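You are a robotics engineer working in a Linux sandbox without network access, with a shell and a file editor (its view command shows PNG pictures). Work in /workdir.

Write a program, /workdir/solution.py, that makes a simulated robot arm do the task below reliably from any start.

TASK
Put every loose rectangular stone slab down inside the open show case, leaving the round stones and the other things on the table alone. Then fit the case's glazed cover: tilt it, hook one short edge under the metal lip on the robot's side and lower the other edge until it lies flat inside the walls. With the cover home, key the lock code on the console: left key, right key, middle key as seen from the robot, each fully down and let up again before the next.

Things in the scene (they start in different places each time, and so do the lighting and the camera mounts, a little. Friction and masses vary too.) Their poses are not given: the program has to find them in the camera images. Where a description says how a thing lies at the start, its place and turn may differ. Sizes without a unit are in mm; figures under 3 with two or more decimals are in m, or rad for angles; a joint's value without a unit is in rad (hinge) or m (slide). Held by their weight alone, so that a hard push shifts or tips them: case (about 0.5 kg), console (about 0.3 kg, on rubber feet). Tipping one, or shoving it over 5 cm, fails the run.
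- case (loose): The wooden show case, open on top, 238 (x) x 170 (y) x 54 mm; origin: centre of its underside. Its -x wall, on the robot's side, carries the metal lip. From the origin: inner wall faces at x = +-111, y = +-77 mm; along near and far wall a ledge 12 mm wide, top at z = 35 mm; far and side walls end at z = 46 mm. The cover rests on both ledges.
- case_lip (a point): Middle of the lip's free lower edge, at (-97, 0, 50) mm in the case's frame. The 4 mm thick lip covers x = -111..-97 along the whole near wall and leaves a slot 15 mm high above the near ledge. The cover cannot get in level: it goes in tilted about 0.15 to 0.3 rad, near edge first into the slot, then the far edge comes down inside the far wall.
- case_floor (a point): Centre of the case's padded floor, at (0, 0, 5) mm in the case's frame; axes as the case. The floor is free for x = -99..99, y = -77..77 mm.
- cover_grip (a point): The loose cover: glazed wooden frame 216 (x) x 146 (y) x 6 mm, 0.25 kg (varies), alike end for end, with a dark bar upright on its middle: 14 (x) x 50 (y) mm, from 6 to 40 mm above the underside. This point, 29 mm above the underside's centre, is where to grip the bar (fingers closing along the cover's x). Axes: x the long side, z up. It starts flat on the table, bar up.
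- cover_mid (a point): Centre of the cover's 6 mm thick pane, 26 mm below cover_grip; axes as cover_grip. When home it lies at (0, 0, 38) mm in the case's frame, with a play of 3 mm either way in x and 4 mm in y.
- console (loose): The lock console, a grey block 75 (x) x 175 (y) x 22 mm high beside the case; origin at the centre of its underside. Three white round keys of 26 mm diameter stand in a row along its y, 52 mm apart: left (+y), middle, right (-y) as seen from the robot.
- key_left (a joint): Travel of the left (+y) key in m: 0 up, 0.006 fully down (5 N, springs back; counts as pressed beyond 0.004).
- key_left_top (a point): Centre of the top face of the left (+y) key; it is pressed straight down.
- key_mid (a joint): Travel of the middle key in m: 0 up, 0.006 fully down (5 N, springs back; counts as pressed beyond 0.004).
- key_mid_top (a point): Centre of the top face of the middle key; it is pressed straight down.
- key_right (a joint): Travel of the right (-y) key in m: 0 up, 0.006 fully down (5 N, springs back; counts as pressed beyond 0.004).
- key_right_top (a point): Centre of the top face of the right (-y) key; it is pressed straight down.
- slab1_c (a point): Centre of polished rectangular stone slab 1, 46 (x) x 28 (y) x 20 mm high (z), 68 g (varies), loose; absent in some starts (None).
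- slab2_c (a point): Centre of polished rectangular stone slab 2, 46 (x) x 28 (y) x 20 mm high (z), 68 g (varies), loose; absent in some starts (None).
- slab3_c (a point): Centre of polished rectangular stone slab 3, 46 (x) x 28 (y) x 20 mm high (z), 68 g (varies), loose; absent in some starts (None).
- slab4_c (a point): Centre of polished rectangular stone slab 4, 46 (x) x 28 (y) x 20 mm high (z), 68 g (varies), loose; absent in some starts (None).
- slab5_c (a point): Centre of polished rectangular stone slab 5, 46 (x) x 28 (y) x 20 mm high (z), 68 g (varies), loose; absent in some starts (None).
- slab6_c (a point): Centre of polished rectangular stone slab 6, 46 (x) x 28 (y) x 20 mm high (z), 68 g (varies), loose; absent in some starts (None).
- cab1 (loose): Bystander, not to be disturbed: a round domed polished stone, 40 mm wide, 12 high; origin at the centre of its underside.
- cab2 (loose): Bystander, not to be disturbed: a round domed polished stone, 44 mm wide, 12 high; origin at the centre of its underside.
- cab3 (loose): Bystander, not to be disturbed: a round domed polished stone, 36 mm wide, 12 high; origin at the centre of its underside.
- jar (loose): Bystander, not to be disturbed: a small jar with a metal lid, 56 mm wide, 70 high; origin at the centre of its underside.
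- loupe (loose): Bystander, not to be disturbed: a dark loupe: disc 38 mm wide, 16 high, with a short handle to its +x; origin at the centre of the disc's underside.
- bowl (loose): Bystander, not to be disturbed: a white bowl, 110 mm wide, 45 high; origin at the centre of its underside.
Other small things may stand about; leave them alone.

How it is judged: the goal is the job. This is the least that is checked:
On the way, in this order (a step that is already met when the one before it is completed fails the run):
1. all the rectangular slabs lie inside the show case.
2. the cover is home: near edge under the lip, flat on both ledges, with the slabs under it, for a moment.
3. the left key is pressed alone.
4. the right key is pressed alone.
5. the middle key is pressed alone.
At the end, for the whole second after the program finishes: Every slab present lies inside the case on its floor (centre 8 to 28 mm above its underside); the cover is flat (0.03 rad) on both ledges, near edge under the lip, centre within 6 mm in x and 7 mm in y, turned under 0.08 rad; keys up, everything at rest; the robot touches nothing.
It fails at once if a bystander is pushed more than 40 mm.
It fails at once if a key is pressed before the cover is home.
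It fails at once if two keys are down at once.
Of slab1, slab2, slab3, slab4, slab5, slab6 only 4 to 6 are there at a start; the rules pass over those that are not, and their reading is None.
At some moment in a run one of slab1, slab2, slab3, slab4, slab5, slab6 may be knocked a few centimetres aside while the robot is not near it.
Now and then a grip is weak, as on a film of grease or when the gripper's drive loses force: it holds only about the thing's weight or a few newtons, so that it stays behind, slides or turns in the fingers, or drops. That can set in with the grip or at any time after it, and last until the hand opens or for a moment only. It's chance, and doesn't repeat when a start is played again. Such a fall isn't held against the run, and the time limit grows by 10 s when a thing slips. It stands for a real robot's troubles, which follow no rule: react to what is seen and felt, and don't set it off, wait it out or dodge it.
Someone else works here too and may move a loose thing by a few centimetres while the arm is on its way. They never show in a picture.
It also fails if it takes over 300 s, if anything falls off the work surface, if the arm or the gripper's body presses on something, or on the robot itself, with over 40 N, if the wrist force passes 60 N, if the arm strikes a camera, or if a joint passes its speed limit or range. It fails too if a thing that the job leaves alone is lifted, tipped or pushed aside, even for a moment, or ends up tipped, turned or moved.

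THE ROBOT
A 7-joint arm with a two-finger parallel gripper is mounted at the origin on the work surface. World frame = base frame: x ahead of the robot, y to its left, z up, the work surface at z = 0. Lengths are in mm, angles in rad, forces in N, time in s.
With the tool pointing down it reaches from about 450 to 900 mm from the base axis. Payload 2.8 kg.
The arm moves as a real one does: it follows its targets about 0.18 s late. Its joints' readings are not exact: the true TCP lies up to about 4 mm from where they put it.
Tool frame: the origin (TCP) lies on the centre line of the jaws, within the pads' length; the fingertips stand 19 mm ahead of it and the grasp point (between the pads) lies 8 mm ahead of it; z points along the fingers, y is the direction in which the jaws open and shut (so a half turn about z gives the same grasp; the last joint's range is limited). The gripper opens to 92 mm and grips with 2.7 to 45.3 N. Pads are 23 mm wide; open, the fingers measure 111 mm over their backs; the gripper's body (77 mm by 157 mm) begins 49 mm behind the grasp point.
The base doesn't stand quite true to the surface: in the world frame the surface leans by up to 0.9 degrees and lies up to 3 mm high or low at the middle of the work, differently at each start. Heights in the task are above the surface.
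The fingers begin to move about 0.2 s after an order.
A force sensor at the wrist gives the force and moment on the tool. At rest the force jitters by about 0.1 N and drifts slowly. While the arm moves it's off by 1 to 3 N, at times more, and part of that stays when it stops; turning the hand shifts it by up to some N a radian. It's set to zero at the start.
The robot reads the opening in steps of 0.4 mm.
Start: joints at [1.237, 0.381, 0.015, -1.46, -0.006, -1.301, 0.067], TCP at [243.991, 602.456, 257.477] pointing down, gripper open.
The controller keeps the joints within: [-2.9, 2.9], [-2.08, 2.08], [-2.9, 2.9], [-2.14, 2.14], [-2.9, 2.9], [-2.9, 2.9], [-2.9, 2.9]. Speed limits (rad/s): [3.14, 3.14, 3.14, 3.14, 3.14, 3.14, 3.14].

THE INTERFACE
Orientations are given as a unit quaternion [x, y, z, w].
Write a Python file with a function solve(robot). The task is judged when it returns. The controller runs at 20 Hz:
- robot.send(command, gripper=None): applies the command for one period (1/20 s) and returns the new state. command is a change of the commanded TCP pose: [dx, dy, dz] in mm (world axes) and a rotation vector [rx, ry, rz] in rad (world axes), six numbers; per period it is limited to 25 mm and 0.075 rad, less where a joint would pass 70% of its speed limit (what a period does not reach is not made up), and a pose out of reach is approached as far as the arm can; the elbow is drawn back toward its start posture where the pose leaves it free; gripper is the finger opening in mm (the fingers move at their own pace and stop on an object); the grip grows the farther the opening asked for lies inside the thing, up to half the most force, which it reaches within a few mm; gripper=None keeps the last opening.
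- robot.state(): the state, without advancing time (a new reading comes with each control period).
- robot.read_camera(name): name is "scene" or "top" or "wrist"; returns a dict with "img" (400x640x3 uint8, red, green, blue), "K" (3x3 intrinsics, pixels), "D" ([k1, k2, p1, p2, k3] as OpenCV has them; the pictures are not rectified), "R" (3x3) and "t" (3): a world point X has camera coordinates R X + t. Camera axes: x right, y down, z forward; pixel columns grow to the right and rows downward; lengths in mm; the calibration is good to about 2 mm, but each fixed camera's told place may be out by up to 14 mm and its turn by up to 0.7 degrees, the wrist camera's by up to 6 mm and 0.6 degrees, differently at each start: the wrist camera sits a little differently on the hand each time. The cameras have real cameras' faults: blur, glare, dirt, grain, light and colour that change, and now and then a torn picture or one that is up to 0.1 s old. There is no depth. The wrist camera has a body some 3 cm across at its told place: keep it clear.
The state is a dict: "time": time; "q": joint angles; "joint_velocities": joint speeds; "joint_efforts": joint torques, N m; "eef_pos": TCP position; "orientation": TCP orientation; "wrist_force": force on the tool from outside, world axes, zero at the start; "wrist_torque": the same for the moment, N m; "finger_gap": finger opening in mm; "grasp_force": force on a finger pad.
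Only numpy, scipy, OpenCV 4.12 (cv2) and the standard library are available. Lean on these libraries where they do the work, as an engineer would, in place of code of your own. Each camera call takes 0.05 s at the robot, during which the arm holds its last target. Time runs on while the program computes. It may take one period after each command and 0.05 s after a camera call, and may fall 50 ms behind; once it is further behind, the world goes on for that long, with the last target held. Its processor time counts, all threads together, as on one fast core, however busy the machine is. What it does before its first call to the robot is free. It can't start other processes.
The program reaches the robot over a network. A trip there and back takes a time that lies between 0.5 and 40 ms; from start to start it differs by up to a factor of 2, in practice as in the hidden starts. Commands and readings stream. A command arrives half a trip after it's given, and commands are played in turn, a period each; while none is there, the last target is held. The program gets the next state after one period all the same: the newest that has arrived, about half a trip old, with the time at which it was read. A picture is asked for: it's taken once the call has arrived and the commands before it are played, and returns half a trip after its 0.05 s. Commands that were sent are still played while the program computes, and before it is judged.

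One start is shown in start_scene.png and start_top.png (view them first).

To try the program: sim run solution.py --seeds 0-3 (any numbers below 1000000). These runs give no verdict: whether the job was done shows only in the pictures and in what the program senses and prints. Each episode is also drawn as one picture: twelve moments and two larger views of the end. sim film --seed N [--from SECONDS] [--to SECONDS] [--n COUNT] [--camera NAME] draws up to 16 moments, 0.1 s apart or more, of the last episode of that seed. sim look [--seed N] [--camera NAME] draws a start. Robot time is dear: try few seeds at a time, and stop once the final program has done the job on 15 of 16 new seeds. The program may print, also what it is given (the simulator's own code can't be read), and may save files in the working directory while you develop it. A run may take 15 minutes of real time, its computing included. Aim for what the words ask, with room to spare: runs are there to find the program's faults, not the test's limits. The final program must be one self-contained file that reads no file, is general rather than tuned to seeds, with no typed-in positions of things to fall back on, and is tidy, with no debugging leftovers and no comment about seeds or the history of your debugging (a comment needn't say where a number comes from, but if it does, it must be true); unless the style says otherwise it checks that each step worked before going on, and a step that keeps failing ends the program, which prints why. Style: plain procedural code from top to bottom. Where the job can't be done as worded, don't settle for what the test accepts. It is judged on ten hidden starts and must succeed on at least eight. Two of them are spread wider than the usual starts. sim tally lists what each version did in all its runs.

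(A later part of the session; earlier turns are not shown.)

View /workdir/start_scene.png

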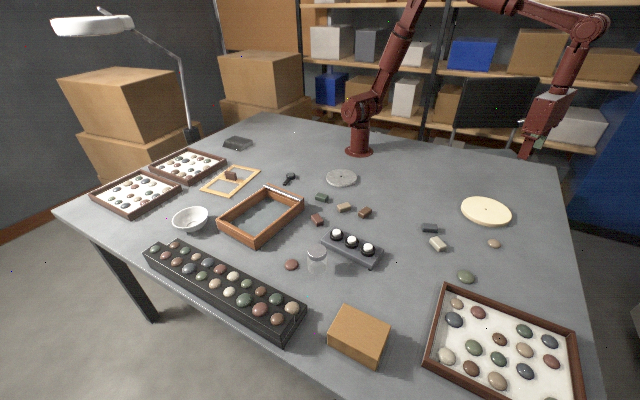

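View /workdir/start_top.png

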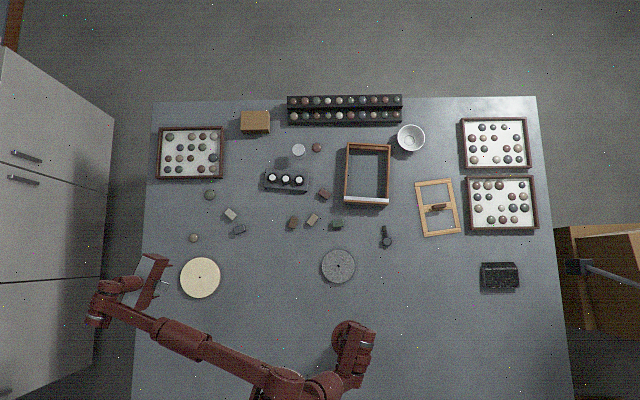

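```bash
cd /workdir; cat > vis.py <<'E'
import itertools
import cv2
import numpy as np
from scipy.optimize import least_squares
from scipy.spatial.transform import Rotation

# ---------------------------------------------------------------- the things, in mm
# A wooden thing is a list of boxes: x0, x1, y0, y1, z0, z1, 1 if it is wood.
CASE = np.array([[-119, 119, 77, 85, 0, 46, 1], [-119, 119, -85, -77, 0, 46, 1],
                 [111, 119, -77, 77, 0, 46, 1], [-119, -111, -85, 85, 0, 54, 1],
                 [99, 111, -77, 77, 0, 35, 1], [-111, -99, -77, 77, 0, 35, 1],
                 [-111, -97, -85, 85, 50, 54, 0], [-99, 99, -77, 77, 0, 5, 0]], float)
COVER = np.array([[-108, 108, 57, 73, 0, 6, 1], [-108, 108, -73, -57, 0, 6, 1],
                  [92, 108, -57, 57, 0, 6, 1], [-108, -92, -57, 57, 0, 6, 1],
                  [-14, 14, -57, 57, 0, 6, 1], [-7, 7, -25, 25, 6, 40, 1]], float)
SLAB = np.array([46.0, 28.0, 20.0])
KEY_PITCH, KEY_RADIUS, KEY_TOP = 52.0, 13.0, 42.0
TIP = 19.0  # fingertips ahead of the TCP

world = {"mount": np.eye(4), "table": np.eye(4)}


# ---------------------------------------------------------------- poses (4x4 matrices)
def pose(xyz=(0, 0, 0), rotvec=(0, 0, 0)):
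    T = np.eye(4)
    T[:3, :3] = Rotation.from_rotvec(rotvec).as_matrix()
    T[:3, 3] = xyz
    return T


def planar(x, y, z, yaw=0.0):
    return pose((x, y, z), (0, 0, yaw))


def apply(T, points):
    return np.asarray(points, float) @ T[:3, :3].T + T[:3, 3]


def inv(T):
    return np.linalg.inv(T)


def yaw_of(T):
    return np.arctan2(T[1, 0], T[0, 0])


def wrap(angle, period=2 * np.pi):
    return (angle + period / 2) % period - period / 2


def difference(A, B):
    """Shift and rotation vector, in world axes, that take pose A to pose B."""
    return np.r_[B[:3, 3] - A[:3, 3], Rotation.from_matrix(B[:3, :3] @ A[:3, :3].T).as_rotvec()]


def nudged(T, d):
    N = pose(T[:3, 3] + d[:3], d[3:6])
    N[:3, :3] = N[:3, :3] @ T[:3, :3]
    return N


# ---------------------------------------------------------------- pictures
def make_view(shot, hand=None, gap=None):
    """An undistorted picture with its camera; hand and gap are given for the wrist camera."""
    K = np.array(shot["K"], float)
    raw = cv2.medianBlur(np.asarray(shot["img"]), 3)
    size = raw.shape[1::-1]
    maps = cv2.initUndistortRectifyMap(K, np.array(shot["D"], float), None, K, size, cv2.CV_32FC1)
    img = cv2.remap(raw.astype(np.float32), *maps, cv2.INTER_LINEAR, borderMode=cv2.BORDER_REPLICATE)
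    usable = cv2.remap(np.ones(raw.shape[:2], np.uint8), *maps, cv2.INTER_NEAREST)
    told = np.eye(4)
    told[:3, :3], told[:3, 3] = shot["R"], shot["t"]
    view = {"K": K, "told": told, "hand": hand, "usable": usable}
    if hand is not None:
        g = gap / 2
        for s in (-1, 1):
            hide(view, hand, [(x, s * y, z) for x in (-14, 14) for y, z in
                              ((g - 3, 22), (g + 9, 22), (g - 3, -30), (g + 16, -30))])
            hide(view, hand, [(x, s * y, z) for x in (0, 22) for y in (g, g + 45) for z in (-22, -40)])
        usable[340:] = 0
    grey = np.median(img[::4, ::4][usable[::4, ::4] > 0], axis=0)
    view["img"] = img = img * (140 / np.maximum(grey, 20))
    view["wood"] = cv2.GaussianBlur(0.8 * img[..., 0] + 0.2 * img[..., 1] - img[..., 2], (0, 0), 0.8)
    return view


def extrinsic(view):
    """World to camera, with the wrist camera's measured mounting error taken out."""
    return view["told"] if view["hand"] is None else world["mount"] @ view["told"]


def project(view, points, E=None):
    p = apply(extrinsic(view) if E is None else E, points) @ view["K"].T
    return p[..., :2] / np.maximum(p[..., 2:], 1.0)


def hide(view, T, points):
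    """Mark what lies behind the convex hull of the points as unusable."""
    px = project(view, apply(T, points)).round().astype(np.int32)
    cv2.fillConvexPoly(view["usable"], cv2.convexHull(px), 0)


def sample(image, px):
    flat = px.reshape(len(px), -1, 2).astype(np.float32)
    return cv2.remap(image, flat, None, cv2.INTER_LINEAR).reshape(px.shape[:-1] + image.shape[2:])


def rectify(view, image, frame, half, step):
    """The image resampled on the square +-half of a frame's xy plane; columns run along x."""
    grid = np.array([[step, 0, -half], [0, step, -half], [0, 0, 0], [0, 0, 1.0]])
    H = view["K"] @ (extrinsic(view) @ frame @ grid)[:3]
    n = int(2 * half / step) + 1
    return cv2.warpPerspective(image, H, (n, n), flags=cv2.INTER_LINEAR | cv2.WARP_INVERSE_MAP)


def match(view, image, frame, half, step, drawing, yaws):
    """Best place of a drawing, a function of x and y, in a frame's plane: (correlation, pose)."""
    usable = rectify(view, view["usable"], frame, half, step) > 0
    flat = rectify(view, image, frame, half, step)
    if not usable.any():
        return 0.0, frame
    flat[~usable] = np.median(flat[usable])
    n = int(150 / step)
    y, x = np.mgrid[-n:n + 1, -n:n + 1] * step
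    best = (0.0, frame)
    for yaw in yaws:
        c, s = np.cos(yaw), np.sin(yaw)
        template = drawing(c * x + s * y, c * y - s * x).astype(np.float32)
        support = (template != 0).astype(np.float32)
        template = support * (template - template[support > 0].mean())
        mean, square = (cv2.filter2D(f, -1, support / support.sum()) for f in (flat, flat * flat))
        spread = np.sqrt(np.maximum(square - mean * mean, 0) + 25) * np.sqrt(support.sum())
        score = cv2.filter2D(flat, -1, template / np.linalg.norm(template)) / spread
        _, top, _, (col, row) = cv2.minMaxLoc(score)
        if top > best[0]:
            best = (top, frame @ planar(col * step - half, row * step - half, 0, yaw))
    return best


def draw_case(x, y):
    d = np.maximum(abs(x) - 119, abs(y) - 85)
    return np.where((d < 0) & (d > -13), 1, np.where(d < 16, -1, 0))


def draw_cover(x, y):
    d = np.maximum(abs(x) - 108, abs(y) - 73)
    return np.where((d < 0) & ((d > -16) | (abs(x) < 14)), 1, np.where(d < 12, -1, 0))


def draw_keys(x, y):
    r = np.hypot(x, np.minimum(abs(y), abs(abs(y) - KEY_PITCH)))
    return np.where(r < KEY_RADIUS, 1, np.where(r < KEY_RADIUS + 7, -1, 0))


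# ---------------------------------------------------------------- wooden things: fitting their outlines
def edge_points(boxes):
    """Points along the level edges of the boxes, and the edges' directions."""
    points, directions = [], []
    for box in boxes:
        for axis, across, z in itertools.product((0, 1), (0, 1), box[4:6]):
            along = np.arange(box[2 * axis] + 3, box[2 * axis + 1] - 2, 5.0)
            p = np.full((len(along), 3), z)
            p[:, axis], p[:, 1 - axis] = along, box[2 - 2 * axis + across]
            points.append(p)
            directions.append(np.tile(np.eye(3)[axis], (len(p), 1)))
    return np.vstack(points), np.vstack(directions)


def cast(view, things, px):
    """For each pixel: depth of the first box hit, whether it is wood, and which face it is."""
    rays = np.c_[px, np.ones(len(px))] @ inv(view["K"]).T
    depth, wood, face = np.full(len(px), np.inf), np.zeros(len(px), bool), np.full(len(px), -1)
    for k, (boxes, T) in enumerate(things):
        C = inv(extrinsic(view) @ T)
        d = (rays @ C[:3, :3].T)[:, None] + 1e-12
        a, b = (boxes[:, 0:6:2] - C[:3, 3]) / d, (boxes[:, 1:6:2] - C[:3, 3]) / d
        near = np.minimum(a, b)
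        enter = np.where(near.max(2) <= np.maximum(a, b).min(2), near.max(2), np.inf)
        rows, first = np.arange(len(px)), enter.argmin(1)
        closer = enter[rows, first] < depth
        depth[closer], wood[closer] = enter[rows, first][closer], boxes[first, 6][closer] > 0
        face[closer] = (3 * k + near[rows, first].argmax(1))[closer]
    return depth, wood, face


def find_edges(view, boxes, T, reach, others=()):
    """Look up to reach pixels either way for the outline of the wood.

    Returns the model points, the pixels found, the normals, and how many points were looked for.
    """
    points, directions = edge_points(boxes)
    px = project(view, apply(T, points))
    along = project(view, apply(T, points + directions)) - px
    along /= np.linalg.norm(along, axis=1, keepdims=True) + 1e-9
    normal = along[:, ::-1] * (1, -1)
    things = [(boxes, T), *others]
    hits = cast(view, things, np.vstack([px + k * normal for k in (-4, -0.2, 0.2, 4)]))
    depth, wood, face = (h.reshape(4, -1) for h in hits)
    own = abs(depth[1:3] - apply(extrinsic(view) @ T, points)[:, 2]).min(0) < 3
    keep = own & (wood[1] != wood[2]) & (wood[0] == wood[1]) & (wood[2] == wood[3])
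    if reach < 6:  # a sliver of a side face blurs into the edge beside it
        keep &= np.where(wood[1], face[0] == face[1], face[2] == face[3])
    normal[wood[1]] *= -1
    for k in (-4, 4):
        keep &= sample(view["usable"], px + k * normal) > 0
    if not keep.any():
        return points[keep], px[keep], normal[keep], 0
    points, px, along, normal = points[keep], px[keep], along[keep], normal[keep]
    offsets = np.arange(-reach - 2, reach + 3.0)
    lines = px[:, None] + offsets[:, None] * normal[:, None]
    profile = np.mean([sample(view["wood"], lines + k * along[:, None]) for k in (-2, 0, 2)], axis=0)
    slope = (profile[:, 2:] - profile[:, :-2]) * (sample(view["usable"], lines)[:, 1:-1] > 0)
    liking = np.exp(-0.5 * (offsets[2:-2] / reach) ** 2)
    i, rows = (slope[:, 1:-1] * liking).argmax(1) + 1, np.arange(len(px))
    a, b, c = slope[rows, i - 1], slope[rows, i], slope[rows, i + 1]
    shift = offsets[1:-1][i] + np.clip(0.5 * (c - a) / np.maximum(2 * b - a - c, 1e-6), -1, 1)
    good = b > 2.5
    return points[good], (px + shift[:, None] * normal)[good], normal[good], len(px)


def edge_errors(view, T, edges, E=None):
    points, found, normal, _ = edges
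    return ((project(view, apply(T, points), E) - found) * normal).sum(1)


def fit_wood(views, boxes, start, doubt, others=(), reaches=(16, 9, 5, 3)):
    """Fit a pose to the outline; doubt is how far off start may be, per axis: (share that fits, pose)."""
    d, doubt = np.zeros(6), np.array(doubt, float)
    for reach in reaches:
        edges = [find_edges(v, boxes, nudged(start, d * doubt), reach, others) for v in views]

        def errors(x):
            T = nudged(start, x * doubt)
            return np.concatenate([edge_errors(v, T, e) for v, e in zip(views, edges)])

        scale = max(reach / 4, 0.8)
        d = least_squares(lambda x: np.r_[errors(x) / scale, np.repeat(x, 25) / 5], d,
                          loss="cauchy", max_nfev=8).x
    return (abs(errors(d)) < 1.5).sum() / max(sum(e[3] for e in edges), 40), nudged(start, d * doubt)


def calibrate_mount(views, case):
    """Fit the wrist camera's mounting error and the case's pose together: (share that fits, pose)."""
    doubt = np.array([4, 4, 4, 0.006, 0.006, 0.006, 20, 20, 3, 0.01, 0.01, 0.05])
    starts = [fit_wood([v], CASE, case, (10, 10, 5, 0.01, 0.01, 0.05))[1] for v in views]
    d = np.zeros(12)
    for _ in range(2):
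        edges = [find_edges(v, CASE, T, 4) for v, T in zip(views, starts)]

        def errors(x):
            mount, T = pose(x[:3] * doubt[:3], x[3:6] * doubt[3:6]), nudged(case, x[6:] * doubt[6:])
            return np.concatenate([edge_errors(v, T, e, mount @ v["told"]) for v, e in zip(views, edges)])

        d = least_squares(lambda x: np.r_[errors(x) / 1.5, np.repeat(x, 25) / 2], d, loss="soft_l1").x
        world["mount"] = pose(d[:3] * doubt[:3], d[3:6] * doubt[3:6])
        starts = [nudged(case, d[6:] * doubt[6:])] * len(views)
    return (abs(errors(d)) < 2).sum() / max(sum(e[3] for e in edges), 40), starts[0]
E
cat > tools.py <<'E'
import pickle,cv2,numpy as np,time
from scipy.spatial.transform import Rotation
np.set_printoptions(precision=3,suppress=True,linewidth=200)
def hand_of(st):
    T=np.eye(4);T[:3,:3]=Rotation.from_quat(st['orientation']).as_matrix();T[:3,3]=st['eef_pos'];return T
def mk(S,c):
    return S.make_view(c,hand_of(c['state']),c['state']['finger_gap']) if c['name']=='wrist' else S.make_view(c)
def base(v):
    im=np.clip(v['img'][...,::-1]*1.1,0,255).astype(np.uint8).copy()
    cs,_=cv2.findContours(v['usable'],cv2.RETR_LIST,cv2.CHAIN_APPROX_SIMPLE); cv2.drawContours(im,cs,-1,(255,255,0),1)
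    return im
def dots(im,px,col):
    for p in px:
        if abs(p).max()<3000: cv2.circle(im,(int(p[0]*8),int(p[1]*8)),5,col,-1,cv2.LINE_AA,3)
def tile(ims,n,f):
    ims=list(ims)
    while len(ims)%n: ims.append(ims[0]*0)
    cv2.imwrite(f,np.vstack([np.hstack(ims[i:i+n]) for i in range(0,len(ims),n)]))
def p6(T): return np.r_[T[:3,3],Rotation.from_matrix(T[:3,:3]).as_euler('xyz')]
E
cat > t1.py <<'E'
import vis as S
from vis import *
from tools import *
for f in ['s0','s9','a0','a1','a2','a3']:
    world['mount']=np.eye(4)
    rec,_=pickle.load(open(f'd/{f}.pkl','rb'))
    top=mk(S,rec[0]); t=time.process_time()
    sc,case=match(top,top['wood'],planar(600,0,46),600,5,draw_case,np.arange(-.8,.81,.08))
    sv,cover=match(top,top['wood'],planar(600,0,6),600,5,draw_cover,np.arange(0,np.pi,.08))
    sk,keys=match(top,top['img'].mean(2),planar(600,0,42),600,4,draw_keys,np.arange(-.8,.81,.1))
    print(f,sc,p6(case),sv,p6(cover),sk,p6(keys),time.process_time()-t)
    ims=[];vs=[]
    W=[c for c in rec if c['name']=='wrist']
    if f[0]=='s': W=W[2:35:3]
    for c in W:
        v=mk(S,c); im=base(v)
        for boxes,T,z,dr in ((CASE,case,46,draw_case),(COVER,cover,6,draw_cover)):
            px=project(v,T[:3,3])
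            if not(-20<px[0]<660 and -40<px[1]<380): continue
            t=time.process_time()
            s,T1=match(v,v['wood'],T,200,4,dr,np.arange(-.12,.13,.06))
            q,T2=fit_wood([v],boxes,T1@planar(0,0,-z),(10,10,5,.01,.01,.05))
            print('   ',z,round(s,2),round(q,2),p6(T2),round(time.process_time()-t,2))
            e=find_edges(v,boxes,T2,4); dots(im,project(v,apply(T2,e[0])),(0,0,255)); dots(im,e[1],(0,255,0))
            if z==46 and q>.6: vs.append(v);cs=T2
        ims.append(im)
    tile(ims,3,f'd/o_{f}.png')
    t=time.process_time();q,T=calibrate_mount(vs,cs); print('cal',q,p6(T),p6(world['mount']),time.process_time()-t)
    for v in vs:
        q,T2=fit_wood([v],CASE,T,(10,10,5,.01,.01,.05)); print('      ',round(q,2),difference(T,T2))
E
OMP_NUM_THREADS=1 python3 t1.py
```

View /workdir/d/o_s0.png

```text
s0 0.7002412676811218 [625.   -35.    46.     0.     0.    -0.16] 0.8398523926734924 [ 550.   -320.      6.      0.      0.      0.24] 0.8423454761505127 [628.  272.   42.    0.    0.    0.1] 1.6800990050000002
    46 0.54 0.95 [619.002 -36.632   1.218   0.011   0.017  -0.145] 0.22
    46 0.46 0.93 [618.344 -35.706   5.679   0.011   0.004  -0.143] 0.23
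    6 0.19 0.22 [ 638.855 -301.895   -4.809    0.003   -0.       0.236] 0.19
    6 0.63 0.88 [ 533.726 -320.322   -2.941    0.013   -0.001    0.234] 0.18
    6 0.56 0.76 [ 543.975 -327.967    2.382    0.006    0.024    0.234] 0.18
    46 0.46 0.96 [623.61  -40.904   4.939  -0.002   0.009  -0.142] 0.19
    46 0.5 1.0 [617.85  -36.312   4.733  -0.005   0.014  -0.141] 0.18
    6 0.17 0.03 [ 725.208 -194.475   -0.01    -0.      -0.001    0.17 ] 0.14
    46 0.44 0.9 [623.128 -31.18    3.72    0.006  -0.011  -0.142] 0.2
    46 0.35 0.47 [648.781 -40.193   2.746   0.002  -0.002  -0.14 ] 0.19
cal 0.9902597402597403 [623.468 -35.349   3.82    0.006  -0.002  -0.149] [ 2.5    3.919  0.804 -0.002 -0.006 -0.008] 1.0000219669999995
       0.95 [-0.56  -1.004 -1.907  0.001  0.014 -0.004]
       0.93 [ 0.395 -0.024  0.521  0.     0.003 -0.001]
       0.96 [-0.103 -0.04  -0.102 -0.003  0.004 -0.   ]
       1.0 [-0.721  0.013  0.23  -0.014  0.015  0.001]
       0.9 [-0.     0.009  0.124 -0.002 -0.001  0.   ]
s9 0.6809425354003906 [640.   -25.    46.     0.     0.     0.08] 0.7975127100944519 [ 505.   -300.      6.      0.      0.      0.88] 0.8999815583229065 [628.  276.   42.    0.    0.    0.2] 1.9475845310000004
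    46 0.57 0.82 [632.767 -46.83  -12.283   0.025   0.004   0.081] 0.22
    46 0.62 0.99 [632.143 -38.038   1.047  -0.006   0.006   0.084] 0.2
    6 0.37 0.27 [ 555.692 -231.598   -2.345   -0.001    0.001    0.897] 0.17
    6 0.5 0.81 [ 490.146 -312.054    0.812    0.002    0.004    0.904] 0.13
    6 0.52 1.0 [ 493.252 -308.584    0.869    0.       0.028    0.908] 0.14
    46 0.37 0.93 [634.596 -34.806   1.823   0.002   0.011   0.082] 0.19
    46 0.58 0.9 [633.207 -42.349  14.417   0.008   0.024   0.088] 0.23
    46 0.46 0.96 [628.673 -35.176   1.226  -0.006   0.016   0.084] 0.21
    46 0.32 0.83 [632.274 -37.296   2.707  -0.005   0.013   0.082] 0.19
cal 0.9645941278065631 [631.744 -34.881   2.455  -0.006   0.011   0.08 ] [ 2.078  1.455  0.872  0.006  0.003 -0.003] 1.1693883109999987
       0.81 [ -0.357  -8.736 -14.194   0.031   0.002  -0.003]
       0.99 [ 0.06   0.107 -0.114  0.002  0.001  0.001]
       0.94 [-0.105  0.072  0.271  0.002  0.002 -0.002]
       0.9 [ 1.117 -4.194 13.312  0.012  0.022  0.004]
       0.96 [-0.072  0.291 -0.529  0.005  0.004  0.001]
       0.82 [ 0.328  0.145  0.38   0.001  0.008 -0.002]
a0 0.6916239261627197 [620.   -45.    46.     0.     0.    -0.16] 0.8599585294723511 [ 425.   -300.      6.      0.      0.      2.24] 0.8236513733863831 [604.  224.   42.    0.    0.   -0.1] 1.6306902060000006
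    46 0.47 0.78 [629.327 -64.4   -21.075  -0.008  -0.001  -0.12 ] 0.21
    46 0.45 0.89 [621.671 -49.127  -5.262   0.014  -0.001  -0.122] 0.22
    6 0.82 0.94 [ 435.333 -310.174    2.165   -0.002    0.012    2.244] 0.19
    46 0.34 0.72 [655.167 -51.242  -6.038   0.015   0.009  -0.12 ] 0.24
    6 0.72 1.0 [ 436.966 -312.409    2.357   -0.023   -0.       2.25 ] 0.19
    46 0.58 1.0 [634.759 -51.794  -0.864  -0.006   0.012  -0.12 ] 0.25
    6 0.28 0.22 [ 438.747 -314.401    0.373   -0.      -0.001    2.254] 0.18
    46 0.34 1.0 [633.875 -56.919 -10.135  -0.024  -0.003  -0.115] 0.24
cal 0.9638709677419355 [637.957 -53.825  -7.668  -0.01    0.004  -0.129] [-0.256  2.586 -3.995 -0.007 -0.001 -0.01 ] 1.3066582449999977
       0.94 [ -4.966 -10.456 -18.338  -0.082  -0.004   0.011]
       0.89 [-10.561   3.211  -3.709   0.018  -0.007  -0.002]
       0.99 [-0.753  1.639 -3.201  0.018 -0.01  -0.004]
       1.0 [ 0.948  0.258  2.188  0.001  0.002 -0.   ]
       1.0 [-1.643 -3.643 -6.825 -0.016 -0.012  0.004]
a1 0.6527519822120667 [530. -20.  46.   0.   0.  -0.] 0.8696117401123047 [ 600.   -320.      6.      0.      0.      2.56] 0.8431764245033264 [516.  264.   42.    0.    0.   -0.1] 1.748705288
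    6 0.54 1.0 [ 591.83  -310.821   -5.314   -0.009   -0.002    2.571] 0.17
    6 0.56 0.99 [ 595.118 -304.521   -2.122   -0.008    0.005    2.575] 0.15
    6 0.65 0.85 [ 597.551 -307.552    2.825    0.02     0.003    2.577] 0.15
    46 0.41 0.91 [529.379  -9.144   1.467   0.033  -0.002   0.029] 0.2
    6 0.61 0.81 [ 596.683 -308.252    0.528    0.008    0.02     2.575] 0.15
    46 0.71 0.93 [530.668 -11.715   0.777   0.005  -0.01    0.026] 0.18
    46 0.47 1.0 [530.436 -13.559  -1.838   0.001   0.008   0.024] 0.18
cal 0.9871060171919771 [534.414 -11.248  -1.454   0.004  -0.002   0.023] [ 1.534  3.65   0.204 -0.002 -0.002 -0.003] 0.671723759999999
       0.9 [-0.33   0.925  1.388  0.027 -0.001  0.003]
       0.93 [ 0.6   -0.082  1.21  -0.002 -0.01   0.   ]
       0.99 [-0.44  -0.556 -0.86  -0.005  0.007 -0.002]
a2 0.6845789551734924 [655.   -95.    46.     0.     0.    -0.16] 0.8464371562004089 [ 445.   -310.      6.      0.      0.      1.52] 0.8449606895446777 [660.  200.   42.    0.    0.   -0.1] 1.5913101579999989
    46 0.4 0.76 [ 631.44  -102.21    -7.467   -0.01    -0.007   -0.125] 0.18
    46 0.5 0.99 [639.424 -96.84   -4.271   0.015   0.006  -0.124] 0.17
    6 0.38 0.38 [ 427.506 -403.45     0.469   -0.       0.       1.536] 0.12
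    6 0.79 0.71 [ 431.531 -313.162   -2.9     -0.007   -0.002    1.531] 0.17
    46 0.43 1.0 [640.142 -97.039  -3.913   0.012  -0.001  -0.128] 0.18
    6 0.64 0.79 [ 428.079 -316.212   -8.019   -0.013   -0.       1.532] 0.13
    46 0.57 1.0 [640.542 -99.694  -2.183   0.002  -0.001  -0.127] 0.18
    6 0.41 0.16 [ 571.274 -178.24     2.613   -0.002    0.005    1.468] 0.16
cal 0.9945130315500685 [647.181 -98.947  -2.506   0.004  -0.005  -0.127] [ 0.23   3.719  1.499 -0.007  0.002 -0.   ] 1.0157422109999992
       0.76 [-8.952 -1.487 -6.366 -0.012 -0.006  0.002]
       0.99 [-0.737  1.049 -2.361  0.012  0.003  0.003]
       1.0 [-0.118  0.344 -0.869  0.007 -0.005 -0.001]
       1.0 [ 0.316  0.068  0.604 -0.001 -0.003 -0.001]
a3 0.6552828550338745 [650.    -5.    46.     0.     0.     0.16] 0.8580089807510376 [ 430.   -305.      6.      0.      0.      0.16] 0.8835720419883728 [636. 244.  42.   0.   0.  -0.] 1.6448781809999957
    46 0.13 0.06 [640.701 191.015   1.162   0.002  -0.001  -0.004] 0.21
    46 0.58 1.0 [667.325 -26.806   1.082  -0.001   0.024   0.137] 0.18
    46 0.42 0.99 [667.041 -20.56   -2.202   0.045   0.01    0.137] 0.2
    6 0.83 1.0 [ 442.204 -323.465    4.969   -0.04    -0.001    0.168] 0.15
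    46 0.47 1.0 [667.778 -20.884  -4.825   0.021   0.006   0.136] 0.19
    6 0.64 0.79 [ 440.475 -325.659    3.26    -0.003   -0.003    0.173] 0.15
    46 0.56 1.0 [668.075 -25.16    0.226   0.001   0.013   0.138] 0.17
    6 0.3 0.25 [ 536.619 -312.837    0.089    0.       0.       0.173] 0.14
    46 0.46 0.99 [666.821 -31.003  -7.749  -0.015   0.005   0.142] 0.2
cal 0.9987546699875467 [674.208 -27.143  -5.398   0.      0.007   0.135] [-1.35   3.849 -3.391 -0.009  0.    -0.003] 1.0339239529999986
       1.0 [-0.483 -0.06   0.921 -0.002  0.012 -0.001]
       0.98 [-0.887  3.56  -3.492  0.039  0.007  0.002]
       0.99 [-0.51   2.227 -4.767  0.016  0.001 -0.001]
       1.0 [ 0.459  0.149  1.41  -0.001 -0.001  0.001]
       0.99 [-0.983 -3.113 -5.896 -0.014 -0.01   0.004]
```

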